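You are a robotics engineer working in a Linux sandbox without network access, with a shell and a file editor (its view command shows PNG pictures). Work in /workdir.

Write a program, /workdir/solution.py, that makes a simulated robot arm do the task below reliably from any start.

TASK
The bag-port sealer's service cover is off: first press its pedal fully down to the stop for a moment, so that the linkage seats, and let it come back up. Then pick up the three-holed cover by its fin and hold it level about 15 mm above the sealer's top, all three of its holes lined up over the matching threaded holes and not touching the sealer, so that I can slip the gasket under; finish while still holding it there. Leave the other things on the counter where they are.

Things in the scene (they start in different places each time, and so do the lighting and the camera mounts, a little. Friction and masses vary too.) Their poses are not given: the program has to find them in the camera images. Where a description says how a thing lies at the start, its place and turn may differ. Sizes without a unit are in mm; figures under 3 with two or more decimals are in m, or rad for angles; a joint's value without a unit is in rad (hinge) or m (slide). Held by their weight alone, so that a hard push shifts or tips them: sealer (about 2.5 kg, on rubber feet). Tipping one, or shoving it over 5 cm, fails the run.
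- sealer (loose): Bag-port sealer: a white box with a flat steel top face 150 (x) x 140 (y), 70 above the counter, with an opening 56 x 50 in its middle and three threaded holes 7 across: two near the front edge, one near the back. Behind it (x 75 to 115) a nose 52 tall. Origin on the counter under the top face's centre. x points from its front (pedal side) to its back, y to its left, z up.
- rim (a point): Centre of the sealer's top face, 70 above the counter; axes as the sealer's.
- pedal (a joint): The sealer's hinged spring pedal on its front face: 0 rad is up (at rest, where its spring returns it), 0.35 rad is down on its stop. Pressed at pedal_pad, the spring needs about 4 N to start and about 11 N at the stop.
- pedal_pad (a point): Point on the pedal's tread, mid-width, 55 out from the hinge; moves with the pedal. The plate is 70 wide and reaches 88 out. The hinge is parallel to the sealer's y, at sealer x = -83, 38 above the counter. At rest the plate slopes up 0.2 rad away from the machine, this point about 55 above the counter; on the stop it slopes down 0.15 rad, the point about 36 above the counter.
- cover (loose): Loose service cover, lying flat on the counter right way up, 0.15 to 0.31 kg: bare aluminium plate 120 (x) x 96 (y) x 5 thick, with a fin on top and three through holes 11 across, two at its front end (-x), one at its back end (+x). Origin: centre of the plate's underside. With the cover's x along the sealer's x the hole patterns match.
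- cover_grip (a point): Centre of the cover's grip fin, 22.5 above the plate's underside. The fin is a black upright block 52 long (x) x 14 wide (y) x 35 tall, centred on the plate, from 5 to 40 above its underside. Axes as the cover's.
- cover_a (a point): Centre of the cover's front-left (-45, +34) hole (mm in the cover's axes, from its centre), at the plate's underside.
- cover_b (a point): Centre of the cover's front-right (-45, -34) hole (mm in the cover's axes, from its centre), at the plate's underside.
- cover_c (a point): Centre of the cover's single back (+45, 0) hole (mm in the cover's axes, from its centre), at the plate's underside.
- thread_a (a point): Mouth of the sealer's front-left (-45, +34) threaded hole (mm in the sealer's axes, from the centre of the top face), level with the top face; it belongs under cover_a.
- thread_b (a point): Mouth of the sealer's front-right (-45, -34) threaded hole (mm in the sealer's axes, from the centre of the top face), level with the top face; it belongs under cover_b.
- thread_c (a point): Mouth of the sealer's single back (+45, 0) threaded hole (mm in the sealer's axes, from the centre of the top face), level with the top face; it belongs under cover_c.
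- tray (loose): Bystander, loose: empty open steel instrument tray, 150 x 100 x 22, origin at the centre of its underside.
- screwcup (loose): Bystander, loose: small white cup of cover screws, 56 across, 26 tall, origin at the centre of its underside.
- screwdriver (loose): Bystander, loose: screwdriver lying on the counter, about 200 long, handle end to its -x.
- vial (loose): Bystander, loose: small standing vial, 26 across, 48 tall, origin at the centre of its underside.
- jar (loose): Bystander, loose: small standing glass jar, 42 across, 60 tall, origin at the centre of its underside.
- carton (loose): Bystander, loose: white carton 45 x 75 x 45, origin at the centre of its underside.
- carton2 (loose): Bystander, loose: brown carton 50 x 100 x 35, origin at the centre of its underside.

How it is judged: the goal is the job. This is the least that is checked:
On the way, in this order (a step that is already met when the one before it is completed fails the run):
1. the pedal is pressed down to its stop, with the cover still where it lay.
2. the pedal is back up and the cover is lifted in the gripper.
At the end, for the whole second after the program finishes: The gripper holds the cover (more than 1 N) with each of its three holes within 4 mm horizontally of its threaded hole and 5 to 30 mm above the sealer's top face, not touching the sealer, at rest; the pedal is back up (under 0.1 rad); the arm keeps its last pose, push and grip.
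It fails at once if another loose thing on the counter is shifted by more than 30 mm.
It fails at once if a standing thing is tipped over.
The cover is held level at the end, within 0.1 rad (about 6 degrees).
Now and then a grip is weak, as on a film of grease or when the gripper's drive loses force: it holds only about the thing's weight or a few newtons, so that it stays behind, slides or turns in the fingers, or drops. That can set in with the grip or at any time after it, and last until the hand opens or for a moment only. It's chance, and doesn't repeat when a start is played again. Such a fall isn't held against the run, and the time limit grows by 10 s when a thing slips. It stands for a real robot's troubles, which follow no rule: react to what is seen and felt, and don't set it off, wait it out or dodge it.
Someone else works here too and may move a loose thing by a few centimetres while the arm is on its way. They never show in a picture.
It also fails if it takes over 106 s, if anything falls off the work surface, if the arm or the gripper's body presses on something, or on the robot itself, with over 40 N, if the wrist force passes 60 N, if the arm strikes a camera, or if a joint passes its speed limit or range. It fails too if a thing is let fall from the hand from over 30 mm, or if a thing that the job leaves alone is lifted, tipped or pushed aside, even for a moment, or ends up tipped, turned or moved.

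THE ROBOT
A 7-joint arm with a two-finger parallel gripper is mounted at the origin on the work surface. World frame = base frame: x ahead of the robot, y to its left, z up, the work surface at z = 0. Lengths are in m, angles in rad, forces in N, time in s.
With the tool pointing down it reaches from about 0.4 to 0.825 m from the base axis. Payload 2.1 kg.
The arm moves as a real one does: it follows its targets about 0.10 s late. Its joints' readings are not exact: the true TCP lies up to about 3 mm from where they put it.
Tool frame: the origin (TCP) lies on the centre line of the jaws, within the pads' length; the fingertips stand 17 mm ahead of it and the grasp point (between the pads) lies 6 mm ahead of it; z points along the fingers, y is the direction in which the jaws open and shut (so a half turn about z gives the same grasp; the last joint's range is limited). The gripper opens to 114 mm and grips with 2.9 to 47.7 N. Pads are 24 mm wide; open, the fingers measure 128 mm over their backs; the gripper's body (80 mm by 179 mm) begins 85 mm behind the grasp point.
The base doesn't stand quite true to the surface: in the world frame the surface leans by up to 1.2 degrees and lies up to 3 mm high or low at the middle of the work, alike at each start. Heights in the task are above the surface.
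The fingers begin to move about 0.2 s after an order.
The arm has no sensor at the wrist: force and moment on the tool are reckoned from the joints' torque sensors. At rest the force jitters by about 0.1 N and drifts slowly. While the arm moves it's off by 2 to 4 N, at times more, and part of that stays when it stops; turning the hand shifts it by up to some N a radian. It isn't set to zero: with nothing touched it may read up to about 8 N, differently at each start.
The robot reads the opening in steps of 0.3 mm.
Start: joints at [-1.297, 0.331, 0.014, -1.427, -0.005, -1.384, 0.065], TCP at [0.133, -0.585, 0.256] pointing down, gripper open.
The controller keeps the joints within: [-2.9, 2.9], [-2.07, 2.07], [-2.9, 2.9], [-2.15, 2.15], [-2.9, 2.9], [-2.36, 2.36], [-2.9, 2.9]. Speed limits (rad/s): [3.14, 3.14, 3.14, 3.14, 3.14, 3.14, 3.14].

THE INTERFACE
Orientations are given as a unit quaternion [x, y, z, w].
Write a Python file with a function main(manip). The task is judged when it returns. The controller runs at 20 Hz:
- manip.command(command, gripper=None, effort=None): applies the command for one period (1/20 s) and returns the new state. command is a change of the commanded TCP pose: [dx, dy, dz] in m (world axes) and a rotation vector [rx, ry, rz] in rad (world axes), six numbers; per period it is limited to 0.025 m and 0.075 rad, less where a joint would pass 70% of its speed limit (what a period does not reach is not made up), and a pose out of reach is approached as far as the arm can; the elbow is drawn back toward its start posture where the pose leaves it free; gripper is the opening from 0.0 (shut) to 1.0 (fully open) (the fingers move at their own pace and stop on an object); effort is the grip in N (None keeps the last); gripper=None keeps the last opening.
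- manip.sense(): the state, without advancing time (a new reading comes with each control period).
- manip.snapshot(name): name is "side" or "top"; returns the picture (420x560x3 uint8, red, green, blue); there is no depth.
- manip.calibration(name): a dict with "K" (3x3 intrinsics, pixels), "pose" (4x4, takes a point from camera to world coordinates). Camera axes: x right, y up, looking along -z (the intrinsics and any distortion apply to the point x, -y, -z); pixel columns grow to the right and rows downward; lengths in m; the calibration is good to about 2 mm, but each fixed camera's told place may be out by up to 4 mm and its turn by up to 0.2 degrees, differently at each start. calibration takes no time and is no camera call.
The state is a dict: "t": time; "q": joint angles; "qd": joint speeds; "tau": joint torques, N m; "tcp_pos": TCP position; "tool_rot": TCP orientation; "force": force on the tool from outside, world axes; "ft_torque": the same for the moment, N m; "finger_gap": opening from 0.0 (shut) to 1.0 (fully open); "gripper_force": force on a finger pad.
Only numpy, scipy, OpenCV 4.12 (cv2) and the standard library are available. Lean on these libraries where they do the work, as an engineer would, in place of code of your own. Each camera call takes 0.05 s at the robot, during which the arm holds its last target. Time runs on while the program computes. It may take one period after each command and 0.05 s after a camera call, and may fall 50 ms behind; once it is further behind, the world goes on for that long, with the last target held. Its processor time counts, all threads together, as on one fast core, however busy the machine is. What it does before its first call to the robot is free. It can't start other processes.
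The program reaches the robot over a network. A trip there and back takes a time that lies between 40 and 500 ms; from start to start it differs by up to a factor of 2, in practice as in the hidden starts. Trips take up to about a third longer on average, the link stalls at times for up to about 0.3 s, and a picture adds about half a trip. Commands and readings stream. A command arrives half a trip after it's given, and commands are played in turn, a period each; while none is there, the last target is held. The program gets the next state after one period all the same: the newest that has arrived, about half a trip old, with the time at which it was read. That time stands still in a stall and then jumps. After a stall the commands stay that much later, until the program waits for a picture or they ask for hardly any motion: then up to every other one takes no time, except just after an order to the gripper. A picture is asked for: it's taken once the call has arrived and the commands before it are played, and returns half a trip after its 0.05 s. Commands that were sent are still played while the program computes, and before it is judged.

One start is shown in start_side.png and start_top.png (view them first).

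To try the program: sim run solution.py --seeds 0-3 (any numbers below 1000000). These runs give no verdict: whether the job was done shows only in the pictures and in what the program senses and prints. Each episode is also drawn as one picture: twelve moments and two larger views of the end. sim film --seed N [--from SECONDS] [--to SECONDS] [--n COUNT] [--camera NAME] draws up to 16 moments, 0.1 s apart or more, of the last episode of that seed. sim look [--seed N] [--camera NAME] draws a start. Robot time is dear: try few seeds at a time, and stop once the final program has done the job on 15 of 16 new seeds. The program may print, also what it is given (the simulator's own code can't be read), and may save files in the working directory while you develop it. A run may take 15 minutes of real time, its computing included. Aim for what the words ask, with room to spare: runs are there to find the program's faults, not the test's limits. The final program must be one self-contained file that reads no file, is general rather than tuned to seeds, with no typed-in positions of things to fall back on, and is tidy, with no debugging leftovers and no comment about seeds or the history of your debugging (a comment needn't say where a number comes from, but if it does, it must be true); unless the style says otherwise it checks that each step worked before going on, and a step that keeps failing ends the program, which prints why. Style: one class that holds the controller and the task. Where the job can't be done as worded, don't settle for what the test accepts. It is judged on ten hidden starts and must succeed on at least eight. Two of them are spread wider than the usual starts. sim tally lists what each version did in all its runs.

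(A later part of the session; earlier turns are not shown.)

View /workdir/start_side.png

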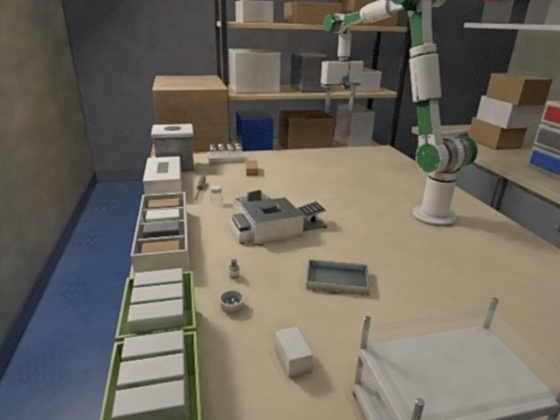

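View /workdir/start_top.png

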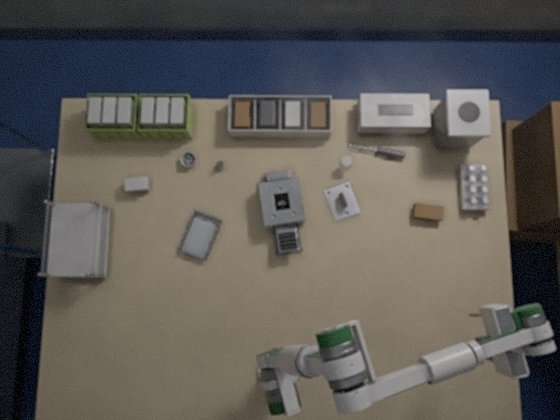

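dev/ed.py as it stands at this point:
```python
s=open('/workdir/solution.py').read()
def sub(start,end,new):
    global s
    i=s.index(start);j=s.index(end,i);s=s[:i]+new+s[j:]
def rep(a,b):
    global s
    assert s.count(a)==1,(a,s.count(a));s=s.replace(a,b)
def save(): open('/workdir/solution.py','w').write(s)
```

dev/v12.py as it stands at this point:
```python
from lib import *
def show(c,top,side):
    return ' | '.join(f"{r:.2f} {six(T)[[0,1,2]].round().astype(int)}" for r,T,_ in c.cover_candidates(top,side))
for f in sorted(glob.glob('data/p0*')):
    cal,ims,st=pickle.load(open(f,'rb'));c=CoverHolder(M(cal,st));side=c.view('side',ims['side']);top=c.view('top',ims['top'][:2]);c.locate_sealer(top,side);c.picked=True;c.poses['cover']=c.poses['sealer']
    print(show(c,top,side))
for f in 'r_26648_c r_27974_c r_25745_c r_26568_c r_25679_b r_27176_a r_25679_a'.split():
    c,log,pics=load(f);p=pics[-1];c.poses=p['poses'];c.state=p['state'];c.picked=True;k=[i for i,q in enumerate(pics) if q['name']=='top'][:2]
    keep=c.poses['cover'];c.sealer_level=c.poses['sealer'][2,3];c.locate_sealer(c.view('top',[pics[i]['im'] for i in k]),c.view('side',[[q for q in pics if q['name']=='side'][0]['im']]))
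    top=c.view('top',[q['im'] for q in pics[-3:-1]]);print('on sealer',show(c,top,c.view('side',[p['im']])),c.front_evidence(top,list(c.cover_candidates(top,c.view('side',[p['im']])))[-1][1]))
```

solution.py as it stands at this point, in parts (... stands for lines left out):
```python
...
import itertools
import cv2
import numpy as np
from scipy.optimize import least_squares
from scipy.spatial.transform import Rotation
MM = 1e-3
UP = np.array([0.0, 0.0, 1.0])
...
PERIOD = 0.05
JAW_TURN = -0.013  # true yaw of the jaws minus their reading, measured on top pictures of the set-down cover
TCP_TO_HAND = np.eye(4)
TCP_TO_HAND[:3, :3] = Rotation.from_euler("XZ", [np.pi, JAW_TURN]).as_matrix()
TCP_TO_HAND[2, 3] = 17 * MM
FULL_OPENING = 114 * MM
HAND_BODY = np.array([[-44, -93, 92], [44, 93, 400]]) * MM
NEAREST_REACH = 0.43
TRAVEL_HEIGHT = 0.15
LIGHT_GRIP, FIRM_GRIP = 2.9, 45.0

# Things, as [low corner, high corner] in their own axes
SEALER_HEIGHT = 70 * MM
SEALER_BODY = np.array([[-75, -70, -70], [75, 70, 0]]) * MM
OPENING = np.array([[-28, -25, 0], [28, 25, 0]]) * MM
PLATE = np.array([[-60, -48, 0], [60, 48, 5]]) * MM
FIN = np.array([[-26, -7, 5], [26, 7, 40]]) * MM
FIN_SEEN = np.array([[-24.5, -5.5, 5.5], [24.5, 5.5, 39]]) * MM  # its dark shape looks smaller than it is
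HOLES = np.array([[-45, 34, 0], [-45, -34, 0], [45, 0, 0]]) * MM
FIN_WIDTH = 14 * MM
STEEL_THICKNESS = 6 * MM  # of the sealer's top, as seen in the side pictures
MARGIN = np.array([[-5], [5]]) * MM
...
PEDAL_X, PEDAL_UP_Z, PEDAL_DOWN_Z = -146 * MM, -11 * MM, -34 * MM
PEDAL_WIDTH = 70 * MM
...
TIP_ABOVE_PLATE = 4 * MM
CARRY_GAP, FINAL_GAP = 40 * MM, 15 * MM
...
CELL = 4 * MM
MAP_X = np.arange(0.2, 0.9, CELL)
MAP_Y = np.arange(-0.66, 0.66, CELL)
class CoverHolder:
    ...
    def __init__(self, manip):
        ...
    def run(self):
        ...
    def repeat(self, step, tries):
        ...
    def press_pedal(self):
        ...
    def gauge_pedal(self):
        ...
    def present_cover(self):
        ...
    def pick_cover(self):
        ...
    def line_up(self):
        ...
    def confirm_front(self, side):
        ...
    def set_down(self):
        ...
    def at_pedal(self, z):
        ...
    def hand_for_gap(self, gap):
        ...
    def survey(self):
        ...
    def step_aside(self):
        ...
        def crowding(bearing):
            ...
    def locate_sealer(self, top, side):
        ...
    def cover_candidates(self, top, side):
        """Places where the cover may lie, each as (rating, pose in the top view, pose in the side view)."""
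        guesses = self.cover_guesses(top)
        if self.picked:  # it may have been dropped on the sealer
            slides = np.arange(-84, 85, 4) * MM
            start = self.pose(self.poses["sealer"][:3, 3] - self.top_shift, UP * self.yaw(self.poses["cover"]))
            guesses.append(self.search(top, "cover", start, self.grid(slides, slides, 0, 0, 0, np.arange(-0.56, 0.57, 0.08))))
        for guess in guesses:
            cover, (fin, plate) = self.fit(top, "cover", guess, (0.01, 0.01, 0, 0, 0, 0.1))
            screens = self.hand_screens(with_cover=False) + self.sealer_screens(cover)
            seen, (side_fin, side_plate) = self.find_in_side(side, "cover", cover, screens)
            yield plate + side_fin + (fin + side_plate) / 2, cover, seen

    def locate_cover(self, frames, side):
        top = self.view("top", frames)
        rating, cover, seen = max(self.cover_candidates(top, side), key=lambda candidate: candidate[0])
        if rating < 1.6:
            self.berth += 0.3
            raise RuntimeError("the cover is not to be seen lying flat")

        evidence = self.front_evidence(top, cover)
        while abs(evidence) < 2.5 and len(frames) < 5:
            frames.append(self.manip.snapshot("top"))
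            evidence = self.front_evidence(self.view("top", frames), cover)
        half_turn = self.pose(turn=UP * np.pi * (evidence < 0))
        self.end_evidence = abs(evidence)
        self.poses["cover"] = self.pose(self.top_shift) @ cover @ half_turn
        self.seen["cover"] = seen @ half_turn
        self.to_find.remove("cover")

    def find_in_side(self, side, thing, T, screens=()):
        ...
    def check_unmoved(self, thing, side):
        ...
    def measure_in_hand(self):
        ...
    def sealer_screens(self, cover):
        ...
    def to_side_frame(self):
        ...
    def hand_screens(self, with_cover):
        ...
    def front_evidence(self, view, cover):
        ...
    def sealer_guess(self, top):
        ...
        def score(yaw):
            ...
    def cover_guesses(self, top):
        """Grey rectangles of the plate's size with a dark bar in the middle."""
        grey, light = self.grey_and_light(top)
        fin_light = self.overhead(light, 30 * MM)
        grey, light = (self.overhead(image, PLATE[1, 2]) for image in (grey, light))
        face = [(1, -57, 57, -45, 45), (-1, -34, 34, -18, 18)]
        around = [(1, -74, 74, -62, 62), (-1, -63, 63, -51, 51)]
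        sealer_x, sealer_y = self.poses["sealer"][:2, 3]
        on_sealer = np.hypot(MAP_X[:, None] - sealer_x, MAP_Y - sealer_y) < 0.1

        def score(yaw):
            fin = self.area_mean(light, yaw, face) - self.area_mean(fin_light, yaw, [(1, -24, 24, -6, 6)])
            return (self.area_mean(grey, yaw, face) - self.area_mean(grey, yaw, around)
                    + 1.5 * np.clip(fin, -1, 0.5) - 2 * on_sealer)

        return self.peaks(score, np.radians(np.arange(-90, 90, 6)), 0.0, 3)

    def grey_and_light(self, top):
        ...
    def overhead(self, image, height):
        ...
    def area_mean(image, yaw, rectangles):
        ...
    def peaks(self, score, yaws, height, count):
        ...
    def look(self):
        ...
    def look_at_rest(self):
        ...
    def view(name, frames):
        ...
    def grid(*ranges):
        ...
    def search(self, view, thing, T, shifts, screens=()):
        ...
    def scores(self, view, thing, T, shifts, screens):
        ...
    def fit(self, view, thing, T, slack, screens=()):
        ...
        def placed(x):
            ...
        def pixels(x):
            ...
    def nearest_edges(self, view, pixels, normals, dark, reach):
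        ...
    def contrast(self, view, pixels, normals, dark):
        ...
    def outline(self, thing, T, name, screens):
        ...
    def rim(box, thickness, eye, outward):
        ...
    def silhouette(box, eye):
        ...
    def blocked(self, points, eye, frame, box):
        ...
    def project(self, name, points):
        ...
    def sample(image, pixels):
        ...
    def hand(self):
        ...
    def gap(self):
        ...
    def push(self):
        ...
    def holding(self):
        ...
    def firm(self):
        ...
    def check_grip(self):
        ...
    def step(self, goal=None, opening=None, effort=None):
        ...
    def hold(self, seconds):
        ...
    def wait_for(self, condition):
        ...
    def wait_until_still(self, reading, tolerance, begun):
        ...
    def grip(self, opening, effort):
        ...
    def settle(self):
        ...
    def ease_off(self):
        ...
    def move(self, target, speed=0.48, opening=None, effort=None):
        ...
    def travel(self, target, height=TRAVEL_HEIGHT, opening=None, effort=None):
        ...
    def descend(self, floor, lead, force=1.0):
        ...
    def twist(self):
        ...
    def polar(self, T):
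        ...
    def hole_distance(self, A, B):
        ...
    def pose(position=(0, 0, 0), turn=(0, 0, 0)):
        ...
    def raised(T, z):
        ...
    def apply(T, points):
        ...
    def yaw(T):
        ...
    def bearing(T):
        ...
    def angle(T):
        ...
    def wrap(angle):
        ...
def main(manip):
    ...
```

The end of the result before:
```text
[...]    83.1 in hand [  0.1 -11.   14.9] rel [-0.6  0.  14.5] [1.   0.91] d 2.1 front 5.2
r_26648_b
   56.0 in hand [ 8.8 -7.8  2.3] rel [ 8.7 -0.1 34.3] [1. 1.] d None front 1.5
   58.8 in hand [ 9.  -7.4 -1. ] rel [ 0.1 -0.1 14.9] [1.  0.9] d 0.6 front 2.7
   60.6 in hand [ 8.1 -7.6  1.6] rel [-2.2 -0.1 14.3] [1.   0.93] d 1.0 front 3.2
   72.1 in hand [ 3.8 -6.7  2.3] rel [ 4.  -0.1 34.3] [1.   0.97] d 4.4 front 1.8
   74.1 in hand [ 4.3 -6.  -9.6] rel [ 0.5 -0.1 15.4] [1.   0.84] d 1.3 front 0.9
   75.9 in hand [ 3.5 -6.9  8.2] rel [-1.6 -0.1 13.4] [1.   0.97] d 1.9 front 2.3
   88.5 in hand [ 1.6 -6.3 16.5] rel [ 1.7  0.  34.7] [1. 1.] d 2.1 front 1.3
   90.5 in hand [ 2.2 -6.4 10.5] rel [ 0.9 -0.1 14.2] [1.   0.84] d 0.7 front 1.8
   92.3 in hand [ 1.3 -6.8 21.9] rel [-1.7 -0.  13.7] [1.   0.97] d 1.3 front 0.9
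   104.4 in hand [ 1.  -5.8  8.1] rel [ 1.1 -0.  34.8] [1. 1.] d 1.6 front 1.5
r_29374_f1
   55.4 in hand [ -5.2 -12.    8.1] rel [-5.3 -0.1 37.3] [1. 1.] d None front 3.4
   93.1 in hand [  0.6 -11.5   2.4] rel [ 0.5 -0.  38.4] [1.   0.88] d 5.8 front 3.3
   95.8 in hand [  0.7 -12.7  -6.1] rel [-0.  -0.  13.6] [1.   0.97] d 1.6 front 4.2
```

```bash
cd /workdir; python3 - <<'E'
import sys;sys.path.insert(0,'/workdir/dev')
from ed import *
rep('''            yield plate + side_fin + (fin + side_plate) / 2, cover, seen
''','''            holes = min(abs(self.front_evidence(top, cover)) / 4, 1)
            yield plate + side_fin + (fin + side_plate) / 2 + holes, cover, seen
''')
rep('if rating < 1.6:','if rating < 2.3:')
rep('''        on_sealer = np.hypot(MAP_X[:, None] - sealer_x, MAP_Y - sealer_y) < 0.1
''','''        ruled_out = ((np.hypot(MAP_X[:, None] - sealer_x, MAP_Y - sealer_y) < 0.1)
                     | (np.hypot(MAP_X[:, None], MAP_Y) > FARTHEST_REACH))
''')
rep('- 2 * on_sealer','- 2 * ruled_out')
rep('NEAREST_REACH = 0.43','NEAREST_REACH, FARTHEST_REACH = 0.43, 0.83')
save()
E
OMP_NUM_THREADS=1 python3 dev/v12.py; cat solution.py | sed -n 1,400p
```

```text
3.67 [ 494 -267    0] | 1.45 [436 113   0] | 1.84 [834  49   0] | 1.91 [542 116  70]
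4.00 [ 524 -369    0] | 1.29 [486 118   0] | 1.91 [618 440   0] | 1.64 [579  48  70]
3.55 [ 553 -248    0] | 1.87 [509  80   0] | 1.58 [ 698 -357    0] | 1.63 [615  26  70]
3.93 [ 490 -337    0] | 1.36 [490 -48   0] | 1.31 [472 -14   0] | 1.89 [586 -96  70]
3.92 [477 397   0] | 1.71 [472 -35   0] | 1.27 [ 655 -354    0] | 2.34 [570 -90  70]
3.24 [403 293   0] | 1.46 [453  87   0] | 1.63 [832  39   0] | 1.45 [551  26  70]
3.46 [543 279   0] | 1.57 [ 479 -126    0] | 1.48 [536 232   0] | 2.08 [584 -82  70]
3.89 [402 370   0] | 1.45 [508  -8   0] | 0.56 [551 474   0] | 2.20 [606  -3  70]
3.44 [ 408 -391    0] | 1.37 [518 -23   0] | 1.14 [302 658   0] | 1.24 [638 -40  70]
3.72 [ 481 -323    0] | 1.48 [501  66   0] | 1.40 [836  39   0] | 1.39 [608  28  70]
3.47 [471 204   0] | 1.45 [456  34   0] | 1.86 [825 -34   0] | 1.81 [576 -34  70]
3.98 [ 544 -181    0] | 1.40 [494 133   0] | 2.04 [ 557 -624    0] | 1.36 [603  86  70]
3.64 [ 489 -338    0] | 1.11 [505 -81   0] | 1.79 [579 452   0] | 1.94 [618 -66  70]
3.82 [579 350   0] | 1.53 [428  48   0] | 0.91 [556 512   0] | 1.49 [528  95  70]
4.00 [500 296   0] | 1.70 [432  21   0] | 0.88 [835  50   0] | 2.15 [539  61  70]
3.89 [387 378   0] | 1.09 [483 -14   0] | 1.62 [603 498   0] | 1.80 [593 -72  70]
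3.80 [ 445 -245    0] | 1.51 [463  71   0] | 0.91 [512 307   0] | 1.38 [570  30  70]
3.73 [ 451 -240    0] | 0.81 [518  -5   0] | 1.36 [827  39   0] | 1.95 [620 -27  70]
3.06 [470 380   0] | 1.38 [479 -26   0] | 1.48 [834  51   0] | 2.14 [578 -61  70]
3.99 [508 301   0] | 1.50 [465   6   0] | 1.70 [831  45   0] | 1.88 [565  15  70]
on sealer 1.30 [532 -24   0] | 1.15 [ 397 -388    0] | 0.84 [ 442 -326    0] | 3.81 [649 -63  67] 7.1504154
on sealer 1.21 [ 426 -344    0] | 0.97 [ 369 -414    0] | 1.18 [506 -91   0] | 3.90 [636 -88  65] 7.7073464
on sealer 1.39 [490 -50   0] | 1.72 [ 399 -357    0] | 1.05 [ 374 -410    0] | 3.80 [606 -80  65] 9.893129
on sealer 1.63 [507  -9   0] | 2.21 [ 408 -362    0] | 0.90 [ 438 -302    0] | 3.95 [636 -28  66] 7.6702943
on sealer 1.10 [437 112   0] | 1.84 [295 510   0] | 0.98 [328 474   0] | 3.56 [555 143  69] 6.344406
on sealer 1.05 [ 458 -269    0] | 1.34 [488 118   0] | 0.97 [ 536 -210    0] | 3.88 [602  67  69] 7.4811316
on sealer 1.22 [429 112   0] | 1.77 [296 510   0] | 1.16 [328 474   0] | 3.61 [556 144  68] 7.132494
"""Press the sealer's pedal, then hold its service cover lined up 15 mm above it.

Neither the cameras nor the arm are true enough for a 4 mm fit, so each direction is
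measured against the sealer itself:
  * its place and turn come from the top camera;
  * its sideways position, which the side camera looks along, is felt by closing the
    jaws lightly on the pedal (the same jaws later centre the cover's fin);
  * the cover's position along the fin, its height and its pitch are read from the side
    camera, which sees the held cover and the sealer together.

Poses are 4x4 matrices. The sealer's is the centre of its top face, the cover's the centre
of its underside, and the hand's the point between the fingertips with z up the fingers.
"""
import itertools

import cv2
import numpy as np
from scipy.optimize import least_squares
from scipy.spatial.transform import Rotation

MM = 1e-3
UP = np.array([0.0, 0.0, 1.0])

# Robot
PERIOD = 0.05
JAW_TURN = -0.013  # true yaw of the jaws minus their reading, measured on top pictures of the set-down cover
TCP_TO_HAND = np.eye(4)
TCP_TO_HAND[:3, :3] = Rotation.from_euler("XZ", [np.pi, JAW_TURN]).as_matrix()
TCP_TO_HAND[2, 3] = 17 * MM
FULL_OPENING = 114 * MM
HAND_BODY = np.array([[-44, -93, 92], [44, 93, 400]]) * MM
NEAREST_REACH, FARTHEST_REACH = 0.43, 0.83
TRAVEL_HEIGHT = 0.15
LIGHT_GRIP, FIRM_GRIP = 2.9, 45.0

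# Things, as [low corner, high corner] in their own axes
SEALER_HEIGHT = 70 * MM
SEALER_BODY = np.array([[-75, -70, -70], [75, 70, 0]]) * MM
OPENING = np.array([[-28, -25, 0], [28, 25, 0]]) * MM
PLATE = np.array([[-60, -48, 0], [60, 48, 5]]) * MM
FIN = np.array([[-26, -7, 5], [26, 7, 40]]) * MM
FIN_SEEN = np.array([[-24.5, -5.5, 5.5], [24.5, 5.5, 39]]) * MM  # its dark shape looks smaller than it is
HOLES = np.array([[-45, 34, 0], [-45, -34, 0], [45, 0, 0]]) * MM
FIN_WIDTH = 14 * MM
STEEL_THICKNESS = 6 * MM  # of the sealer's top, as seen in the side pictures
MARGIN = np.array([[-5], [5]]) * MM

# The pedal where the fingers work on it (63 mm out from the hinge), in the sealer's axes
PEDAL_X, PEDAL_UP_Z, PEDAL_DOWN_Z = -146 * MM, -11 * MM, -34 * MM
PEDAL_WIDTH = 70 * MM

# Task
TIP_ABOVE_PLATE = 4 * MM
CARRY_GAP, FINAL_GAP = 40 * MM, 15 * MM

# Overhead map of the counter for the coarse search
CELL = 4 * MM
MAP_X = np.arange(0.2, 0.9, CELL)
MAP_Y = np.arange(-0.66, 0.66, CELL)


class CoverHolder:
    """Controller and task. A step that fails raises RuntimeError and is tried again."""

    def __init__(self, manip):
        self.manip = manip
        self.cameras = {name: manip.calibration(name) for name in ("top", "side")}
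        self.state = manip.sense()
        self.goal = self.hand()
        self.poses = {}  # thing -> pose in the arm's frame
        self.to_find = {"sealer", "cover"}
        self.seen = {}  # thing -> pose at which the side camera showed it when it was located
        self.top_shift = np.zeros(3)  # from the top camera's frame to the arm's
        self.sealer_level = SEALER_HEIGHT
        self.berth = 0.6  # bearing kept between the arm and the things while looking
        self.picked = False
        self.in_hand = None  # the cover's pose in the hand while it is held
        self.end_evidence = 0.0  # for the cover's front being where it is believed to be

    # ------------------------------------------------------------------ task

    def run(self):
        try:
            self.repeat(self.press_pedal, 4)
            self.repeat(self.gauge_pedal, 3)
            self.repeat(self.present_cover, 7)
            print("Done: the cover is held lined up over the sealer.")
        except RuntimeError as why:
            print(f"Giving up: {why}")

    def repeat(self, step, tries):
        for _ in range(tries):
            try:
                return step()
            except RuntimeError as why:
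                print(f"{self.state['t']:.1f} s, {step.__name__}: {why}")
                last = why
        raise RuntimeError(f"{step.__name__} failed {tries} times, last because {last}")

    def press_pedal(self):
        """Push the pedal until it stands still under far more than its spring's force."""
        self.survey()
        self.travel(self.at_pedal(PEDAL_UP_Z + 25 * MM), opening=0.0, effort=FIRM_GRIP)
        self.settle()
        self.check_unmoved("sealer", self.look())
        self.to_find.add("sealer")
        if not self.descend(self.at_pedal(PEDAL_UP_Z - 15 * MM), lead=10 * MM):
            raise RuntimeError("the fingers missed the pedal")
        rest = self.hand()[2, 3]
        self.descend(self.raised(self.goal, rest - 16 * MM), lead=8 * MM, force=12.0)
        resisted = self.descend(self.raised(self.goal, rest - 36 * MM), lead=3 * MM, force=17.0)
        stop = self.hand()[2, 3]
        self.ease_off()
        self.hold(0.3)
        seated = resisted and stop - self.hand()[2, 3] < 1 * MM and rest - stop > 16 * MM

        self.move(self.raised(self.goal, rest - 4 * MM), speed=0.08)
        self.wait_until_still(self.push, 1.0, lambda: self.hand()[2, 3] > rest - 6 * MM)
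        followed = self.push() > 1.0
        self.move(self.raised(self.goal, rest + 15 * MM))
        if not seated:
            raise RuntimeError("the pedal did not reach its stop")
        if not followed:
            raise RuntimeError("the pedal did not come back up")
        self.to_find.remove("sealer")
        self.sealer_level = self.poses["sealer"][2, 3] = stop - PEDAL_DOWN_Z

    def gauge_pedal(self):
        """Close the jaws lightly on the pedal's sides to learn the top camera's sideways error."""
        self.survey()
        self.travel(self.at_pedal(PEDAL_UP_Z + 15 * MM))
        self.grip(FULL_OPENING, LIGHT_GRIP)
        self.to_find |= {"sealer", "cover"}
        if self.descend(self.at_pedal(PEDAL_UP_Z - 16 * MM), lead=14 * MM):
            raise RuntimeError("a finger landed on the pedal")
        self.grip(PEDAL_WIDTH - 15 * MM, LIGHT_GRIP)
        before = self.poses["sealer"]
        across = before[:3, 1]
        for _ in range(3):
            # The first finger to touch pulls the hand toward the pedal's middle: go with it.
            pull = (self.hand() - self.goal)[:3, 3] @ across
            slack = max(self.gap() - PEDAL_WIDTH - 0.5 * MM, 0) / 2
            self.move(self.pose(across * (pull + np.sign(pull) * slack)) @ self.goal)
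            self.hold(0.8)
            centred = abs(self.gap() - PEDAL_WIDTH) < 0.8 * MM
            if centred:
                break
        felt = self.hand()[:3, 3]
        self.step(opening=FULL_OPENING)
        self.hold(0.5)
        if not centred:
            raise RuntimeError("the jaws did not close on the pedal's sides")

        self.survey()
        sealer = self.poses["sealer"]
        offset = (felt - sealer[:3, 3]) @ sealer[:3, 1]
        if self.hole_distance(before, sealer) > 8 * MM or abs(offset) > 18 * MM:
            raise RuntimeError("the sealer has been moved")
        correction = offset * sealer[:3, 1]
        self.top_shift += correction
        for T in self.poses.values():
            T[:3, 3] += correction

    def present_cover(self):
        self.survey()
        if self.in_hand is None:
            self.pick_cover()
        self.line_up()

    def pick_cover(self):
        cover = self.poses["cover"]
        astride = self.hole_distance(self.goal, cover) < 35 * MM
        self.travel(self.raised(cover, cover[2, 3] + (20 if astride else 65) * MM), opening=60 * MM, effort=FIRM_GRIP)
        self.settle()
        if "cover" in self.seen:
            self.check_unmoved("cover", self.look())
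            del self.seen["cover"]

        # Feel for the plate on both sides of the fin, then grip just above it.
        self.to_find.add("cover")
        if self.descend(self.raised(cover, cover[2, 3] + 20 * MM), lead=18 * MM):
            raise RuntimeError("a finger landed on the fin")
        if not self.descend(self.raised(cover, cover[2, 3] - 15 * MM), lead=5 * MM):
            raise RuntimeError("the cover's plate is not under the fingers")
        plate_top = self.hand()[2, 3]
        self.move(self.raised(self.goal, plate_top + TIP_ABOVE_PLATE))
        self.wait_for(lambda: self.hand()[2, 3] > plate_top + 1 * MM)
        for _ in range(3):
            self.grip(0.0, FIRM_GRIP)
            self.hold(0.2)
            if self.holding() and self.firm():
                self.to_find.remove("cover")
                self.picked = True
                self.in_hand = self.pose(UP * (plate_top - PLATE[1, 2] - self.hand()[2, 3]))
                return
            missed = not self.holding()
            self.grip(50 * MM, FIRM_GRIP)
            if missed:
                break
        raise RuntimeError("the jaws did not get a firm grip on the fin")

    def line_up(self):
        """Measure the cover high over the sealer, lower it, and confirm that nothing has changed.

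        Lower down its edges merge with the sealer's and the measurement is rougher, so a
        disagreement there counts as a slip only if it does not repeat exactly.
        """
        low = None
        for _ in range(2):
            carry = self.hand_for_gap(CARRY_GAP)
            self.travel(carry, height=carry[2, 3])
            self.settle()
            side, self.in_hand = self.measure_in_hand()
            self.confirm_front(side)
            self.move(self.hand_for_gap(FINAL_GAP), speed=0.08)
            self.settle()
            earlier_low = low
            _, low = self.measure_in_hand()
            if self.hole_distance(low, self.in_hand) < 2.5 * MM:
                return
            if earlier_low is not None and self.hole_distance(low, earlier_low) < 1.5 * MM:
                return
        self.set_down()
        raise RuntimeError("the cover is sliding in the fingers")

    def confirm_front(self, side):
        self.end_evidence += self.front_evidence(side, self.to_side_frame() @ self.hand() @ self.in_hand)
        if self.end_evidence < 0:
            self.set_down()
            self.poses["cover"] = self.poses["cover"] @ self.pose(turn=UP * np.pi)
            self.end_evidence *= -1
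            raise RuntimeError("the cover is the wrong way round")

    def set_down(self):
        """Lower the cover onto the sealer's top and let go, so that it can be gripped afresh."""
        if not self.descend(self.hand_for_gap(5 * MM), lead=12 * MM, force=6.0):
            self.descend(self.hand_for_gap(-25 * MM), lead=6 * MM, force=6.0)
        self.ease_off()
        cover = self.hand() @ self.in_hand
        self.poses["cover"] = self.pose([*cover[:2, 3], self.sealer_level], UP * self.yaw(cover))
        self.in_hand = None
        # Fingertips that rest on the plate would drag it along if they opened wide.
        self.grip(FIN_WIDTH + 6 * MM, FIRM_GRIP)
        self.move(self.raised(self.goal, self.goal[2, 3] + 12 * MM))
        self.hold(0.3)

    def at_pedal(self, z):
        """Hand pose on the pedal's centre line; it leans outward if that is too near the base."""
        upright = self.poses["sealer"] @ self.pose((PEDAL_X, 0, z))
        lean = np.clip((NEAREST_REACH - np.hypot(*upright[:2, 3])) / 0.3, 0, 0.3)
        return upright @ self.pose(turn=(0, lean, 0))

    def hand_for_gap(self, gap):
        return self.poses["sealer"] @ self.pose(UP * gap) @ np.linalg.inv(self.in_hand)

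    # ------------------------------------------------------- finding the things

    def survey(self):
        """Locate whatever is not known, with the arm out of the cameras' way."""
        if not self.to_find:
            return
        if self.poses:
            self.step_aside()
        frames = [self.manip.snapshot("top") for _ in range(2)]
        side = self.look()
        if "sealer" in self.to_find:
            self.locate_sealer(self.view("top", frames), side)
        if "cover" in self.to_find:
            self.locate_cover(frames, side)

    def step_aside(self):
        """Swing to the nearest bearing from which the arm hides neither thing."""
        def crowding(bearing):
            return max(0, *(self.berth - abs(bearing - self.bearing(T)) for T in self.poses.values()))

        bearing = min(np.arange(-1.5, 1.51, 0.05), key=lambda b: (crowding(b), abs(b - self.bearing(self.goal))))
        spot = self.pose(turn=UP * bearing) @ self.pose((0.47, 0, TRAVEL_HEIGHT))
        self.travel(spot @ self.pose(turn=UP * np.clip(self.twist(), -2.6, 2.6)))

    def locate_sealer(self, top, side):
        guess = self.sealer_guess(top)
        sealer, (_, outer) = self.fit(top, "sealer", guess, (0.01, 0.01, 0, 0, 0, 0.1))
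        seen, (_, side_outer) = self.find_in_side(side, "sealer", sealer)
        if min(outer, side_outer) < 0.45:
            self.berth += 0.3
            raise RuntimeError("the sealer is not to be seen")
        self.seen["sealer"] = seen
        self.poses["sealer"] = self.pose(self.top_shift) @ sealer
        self.to_find.remove("sealer")

    def cover_candidates(self, top, side):
        """Places where the cover may lie, each as (rating, pose in the top view, pose in the side view)."""
        guesses = self.cover_guesses(top)
        if self.picked:  # it may have been dropped on the sealer
            slides = np.arange(-84, 85, 4) * MM
            start = self.pose(self.poses["sealer"][:3, 3] - self.top_shift, UP * self.yaw(self.poses["cover"]))
            guesses.append(self.search(top, "cover", start, self.grid(slides, slides, 0, 0, 0, np.arange(-0.56, 0.57, 0.08))))
        for guess in guesses:
            cover, (fin, plate) = self.fit(top, "cover", guess, (0.01, 0.01, 0, 0, 0, 0.1))
            screens = self.hand_screens(with_cover=False) + self.sealer_screens(cover)
            seen, (side_fin, side_plate) = self.find_in_side(side, "cover", cover, screens)
            holes = min(abs(self.front_evidence(top, cover)) / 4, 1)
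            yield plate + side_fin + (fin + side_plate) / 2 + holes, cover, seen

    def locate_cover(self, frames, side):
        top = self.view("top", frames)
        rating, cover, seen = max(self.cover_candidates(top, side), key=lambda candidate: candidate[0])
        if rating < 2.3:
            self.berth += 0.3
            raise RuntimeError("the cover is not to be seen lying flat")

        evidence = self.front_evidence(top, cover)
        while abs(evidence) < 2.5 and len(frames) < 5:
            frames.append(self.manip.snapshot("top"))
            evidence = self.front_evidence(self.view("top", frames), cover)
        half_turn = self.pose(turn=UP * np.pi * (evidence < 0))
        self.end_evidence = abs(evidence)
        self.poses["cover"] = self.pose(self.top_shift) @ cover @ half_turn
        self.seen["cover"] = seen @ half_turn
        self.to_find.remove("cover")

    def find_in_side(self, side, thing, T, screens=()):
        """The pose at which the side camera, with its own error, shows a thing known to be at T."""
        right, up = self.cameras["side"]["pose"][:3, :2].T @ T[:3, :3]
        steps = np.arange(-18, 19, 2) * MM
        shifts = [np.r_[a * right + b * up, 0, 0, 0] for a in steps for b in steps]
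        T = self.search(side, thing, T, np.array(shifts), screens)
        return self.fit(side, thing, T, (0.004, 0.004, 0.004, 0.015, 0.01, 0.008), screens)

    def check_unmoved(self, thing, side):
        """A thing has been moved if some other place on the counter explains the picture better."""
        seen = self.seen[thing]
        screens = self.hand_screens(with_cover=True)
        if thing == "cover":
            screens += self.sealer_screens(seen)
        slides = np.arange(-54, 55, 3) * MM
        shifts = self.grid(slides, slides, 0, 0, 0, np.arange(-0.3, 0.31, 0.06))
        scores = self.scores(side, thing, seen, shifts, screens)
        near = np.hypot(shifts[:, 0], shifts[:, 1]) + 0.06 * np.abs(shifts[:, 5]) < 7 * MM
        if scores.max() > 1.1 * scores[near].max():
            self.to_find.add(thing)
            raise RuntimeError(f"the {thing} has been moved")

    def measure_in_hand(self):
        """Measure the three ways the cover can vary between the jaws: along, up and pitch."""
        side = self.look_at_rest()
        hand = self.to_side_frame() @ self.hand()
        screens = self.hand_screens(with_cover=False)
        shifts = self.grid(np.arange(-28, 29, 2) * MM, 0, np.arange(-26, 13, 2) * MM, 0, np.arange(-0.4, 0.41, 0.08), 0)
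        cover = self.search(side, "cover", hand @ self.in_hand, shifts, screens)
        cover, (fin, plate) = self.fit(side, "cover", cover, (0.005, 0, 0.005, 0, 0.02, 0), screens)
        in_hand = np.linalg.inv(hand) @ cover
        self.check_unmoved("sealer", side)
        self.state = self.manip.sense()
        self.check_grip()
        along, _, below = in_hand[:3, 3]
        if fin + plate < 0.9 or abs(along) > 25 * MM or below < -20 * MM or self.angle(in_hand) > 0.12:
            self.in_hand = in_hand
            self.set_down()
            raise RuntimeError("the cover sits badly in the fingers")
        if not self.firm():
            self.set_down()
            raise RuntimeError("the grip has gone weak")
        return side, in_hand

    def sealer_screens(self, cover):
        """The sealer as something that may block the side camera's view of a cover on the counter."""
        if cover[2, 3] > SEALER_HEIGHT / 2:
            return []
        return [(self.seen["sealer"], SEALER_BODY + MARGIN)]

    def to_side_frame(self):
        """Takes a pose near the sealer from the arm's frame to where the side camera shows it."""
        return self.pose((self.seen["sealer"] - self.poses["sealer"])[:3, 3])

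    def hand_screens(self, with_cover):
        """Boxes that move with the hand and may block the side camera's view."""
        hand = self.to_side_frame() @ self.hand()
        half = self.gap() / 2 + 14 * MM
        screens = [(hand, HAND_BODY), (hand, np.array([[-17 * MM, -half, -3 * MM], [17 * MM, half, 0.1]]))]
        if with_cover and self.in_hand is not None:
            screens += [(hand @ self.in_hand, box + MARGIN) for box in (PLATE, FIN)]
        return screens

    def front_evidence(self, view, cover):
        """Log ratio of how clearly the holes show as posed, against a half turn of the cover."""
        angles = np.arange(12) * np.pi / 6
        ring = np.c_[np.cos(angles), np.sin(angles), 0 * angles]
        pattern = np.vstack([ring * 2.5 * MM, ring * 10.5 * MM]) + UP * 4.5 * MM
        spots = np.array([HOLES, -HOLES])
        pixels = self.project(view["name"], self.apply(cover, spots[:, :, None] + pattern))
        tones = self.sample(view["tones"], pixels)
        inside = tones[:, :, :12] - np.median(tones[:, :, 12:], axis=2, keepdims=True)
        marks = np.log(np.sqrt((inside[..., 0] ** 2).mean(2) + inside[..., 1].mean(2) ** 2) + 1)
        if view["name"] == "side":  # the fingers and the fin hide the far holes
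            marks = np.array([marks[0, [0, 2]], marks[1, [1, 2]]])
        return marks[0].sum() - marks[1].sum()

    # ------------------------------------------- coarse search in the top view
```

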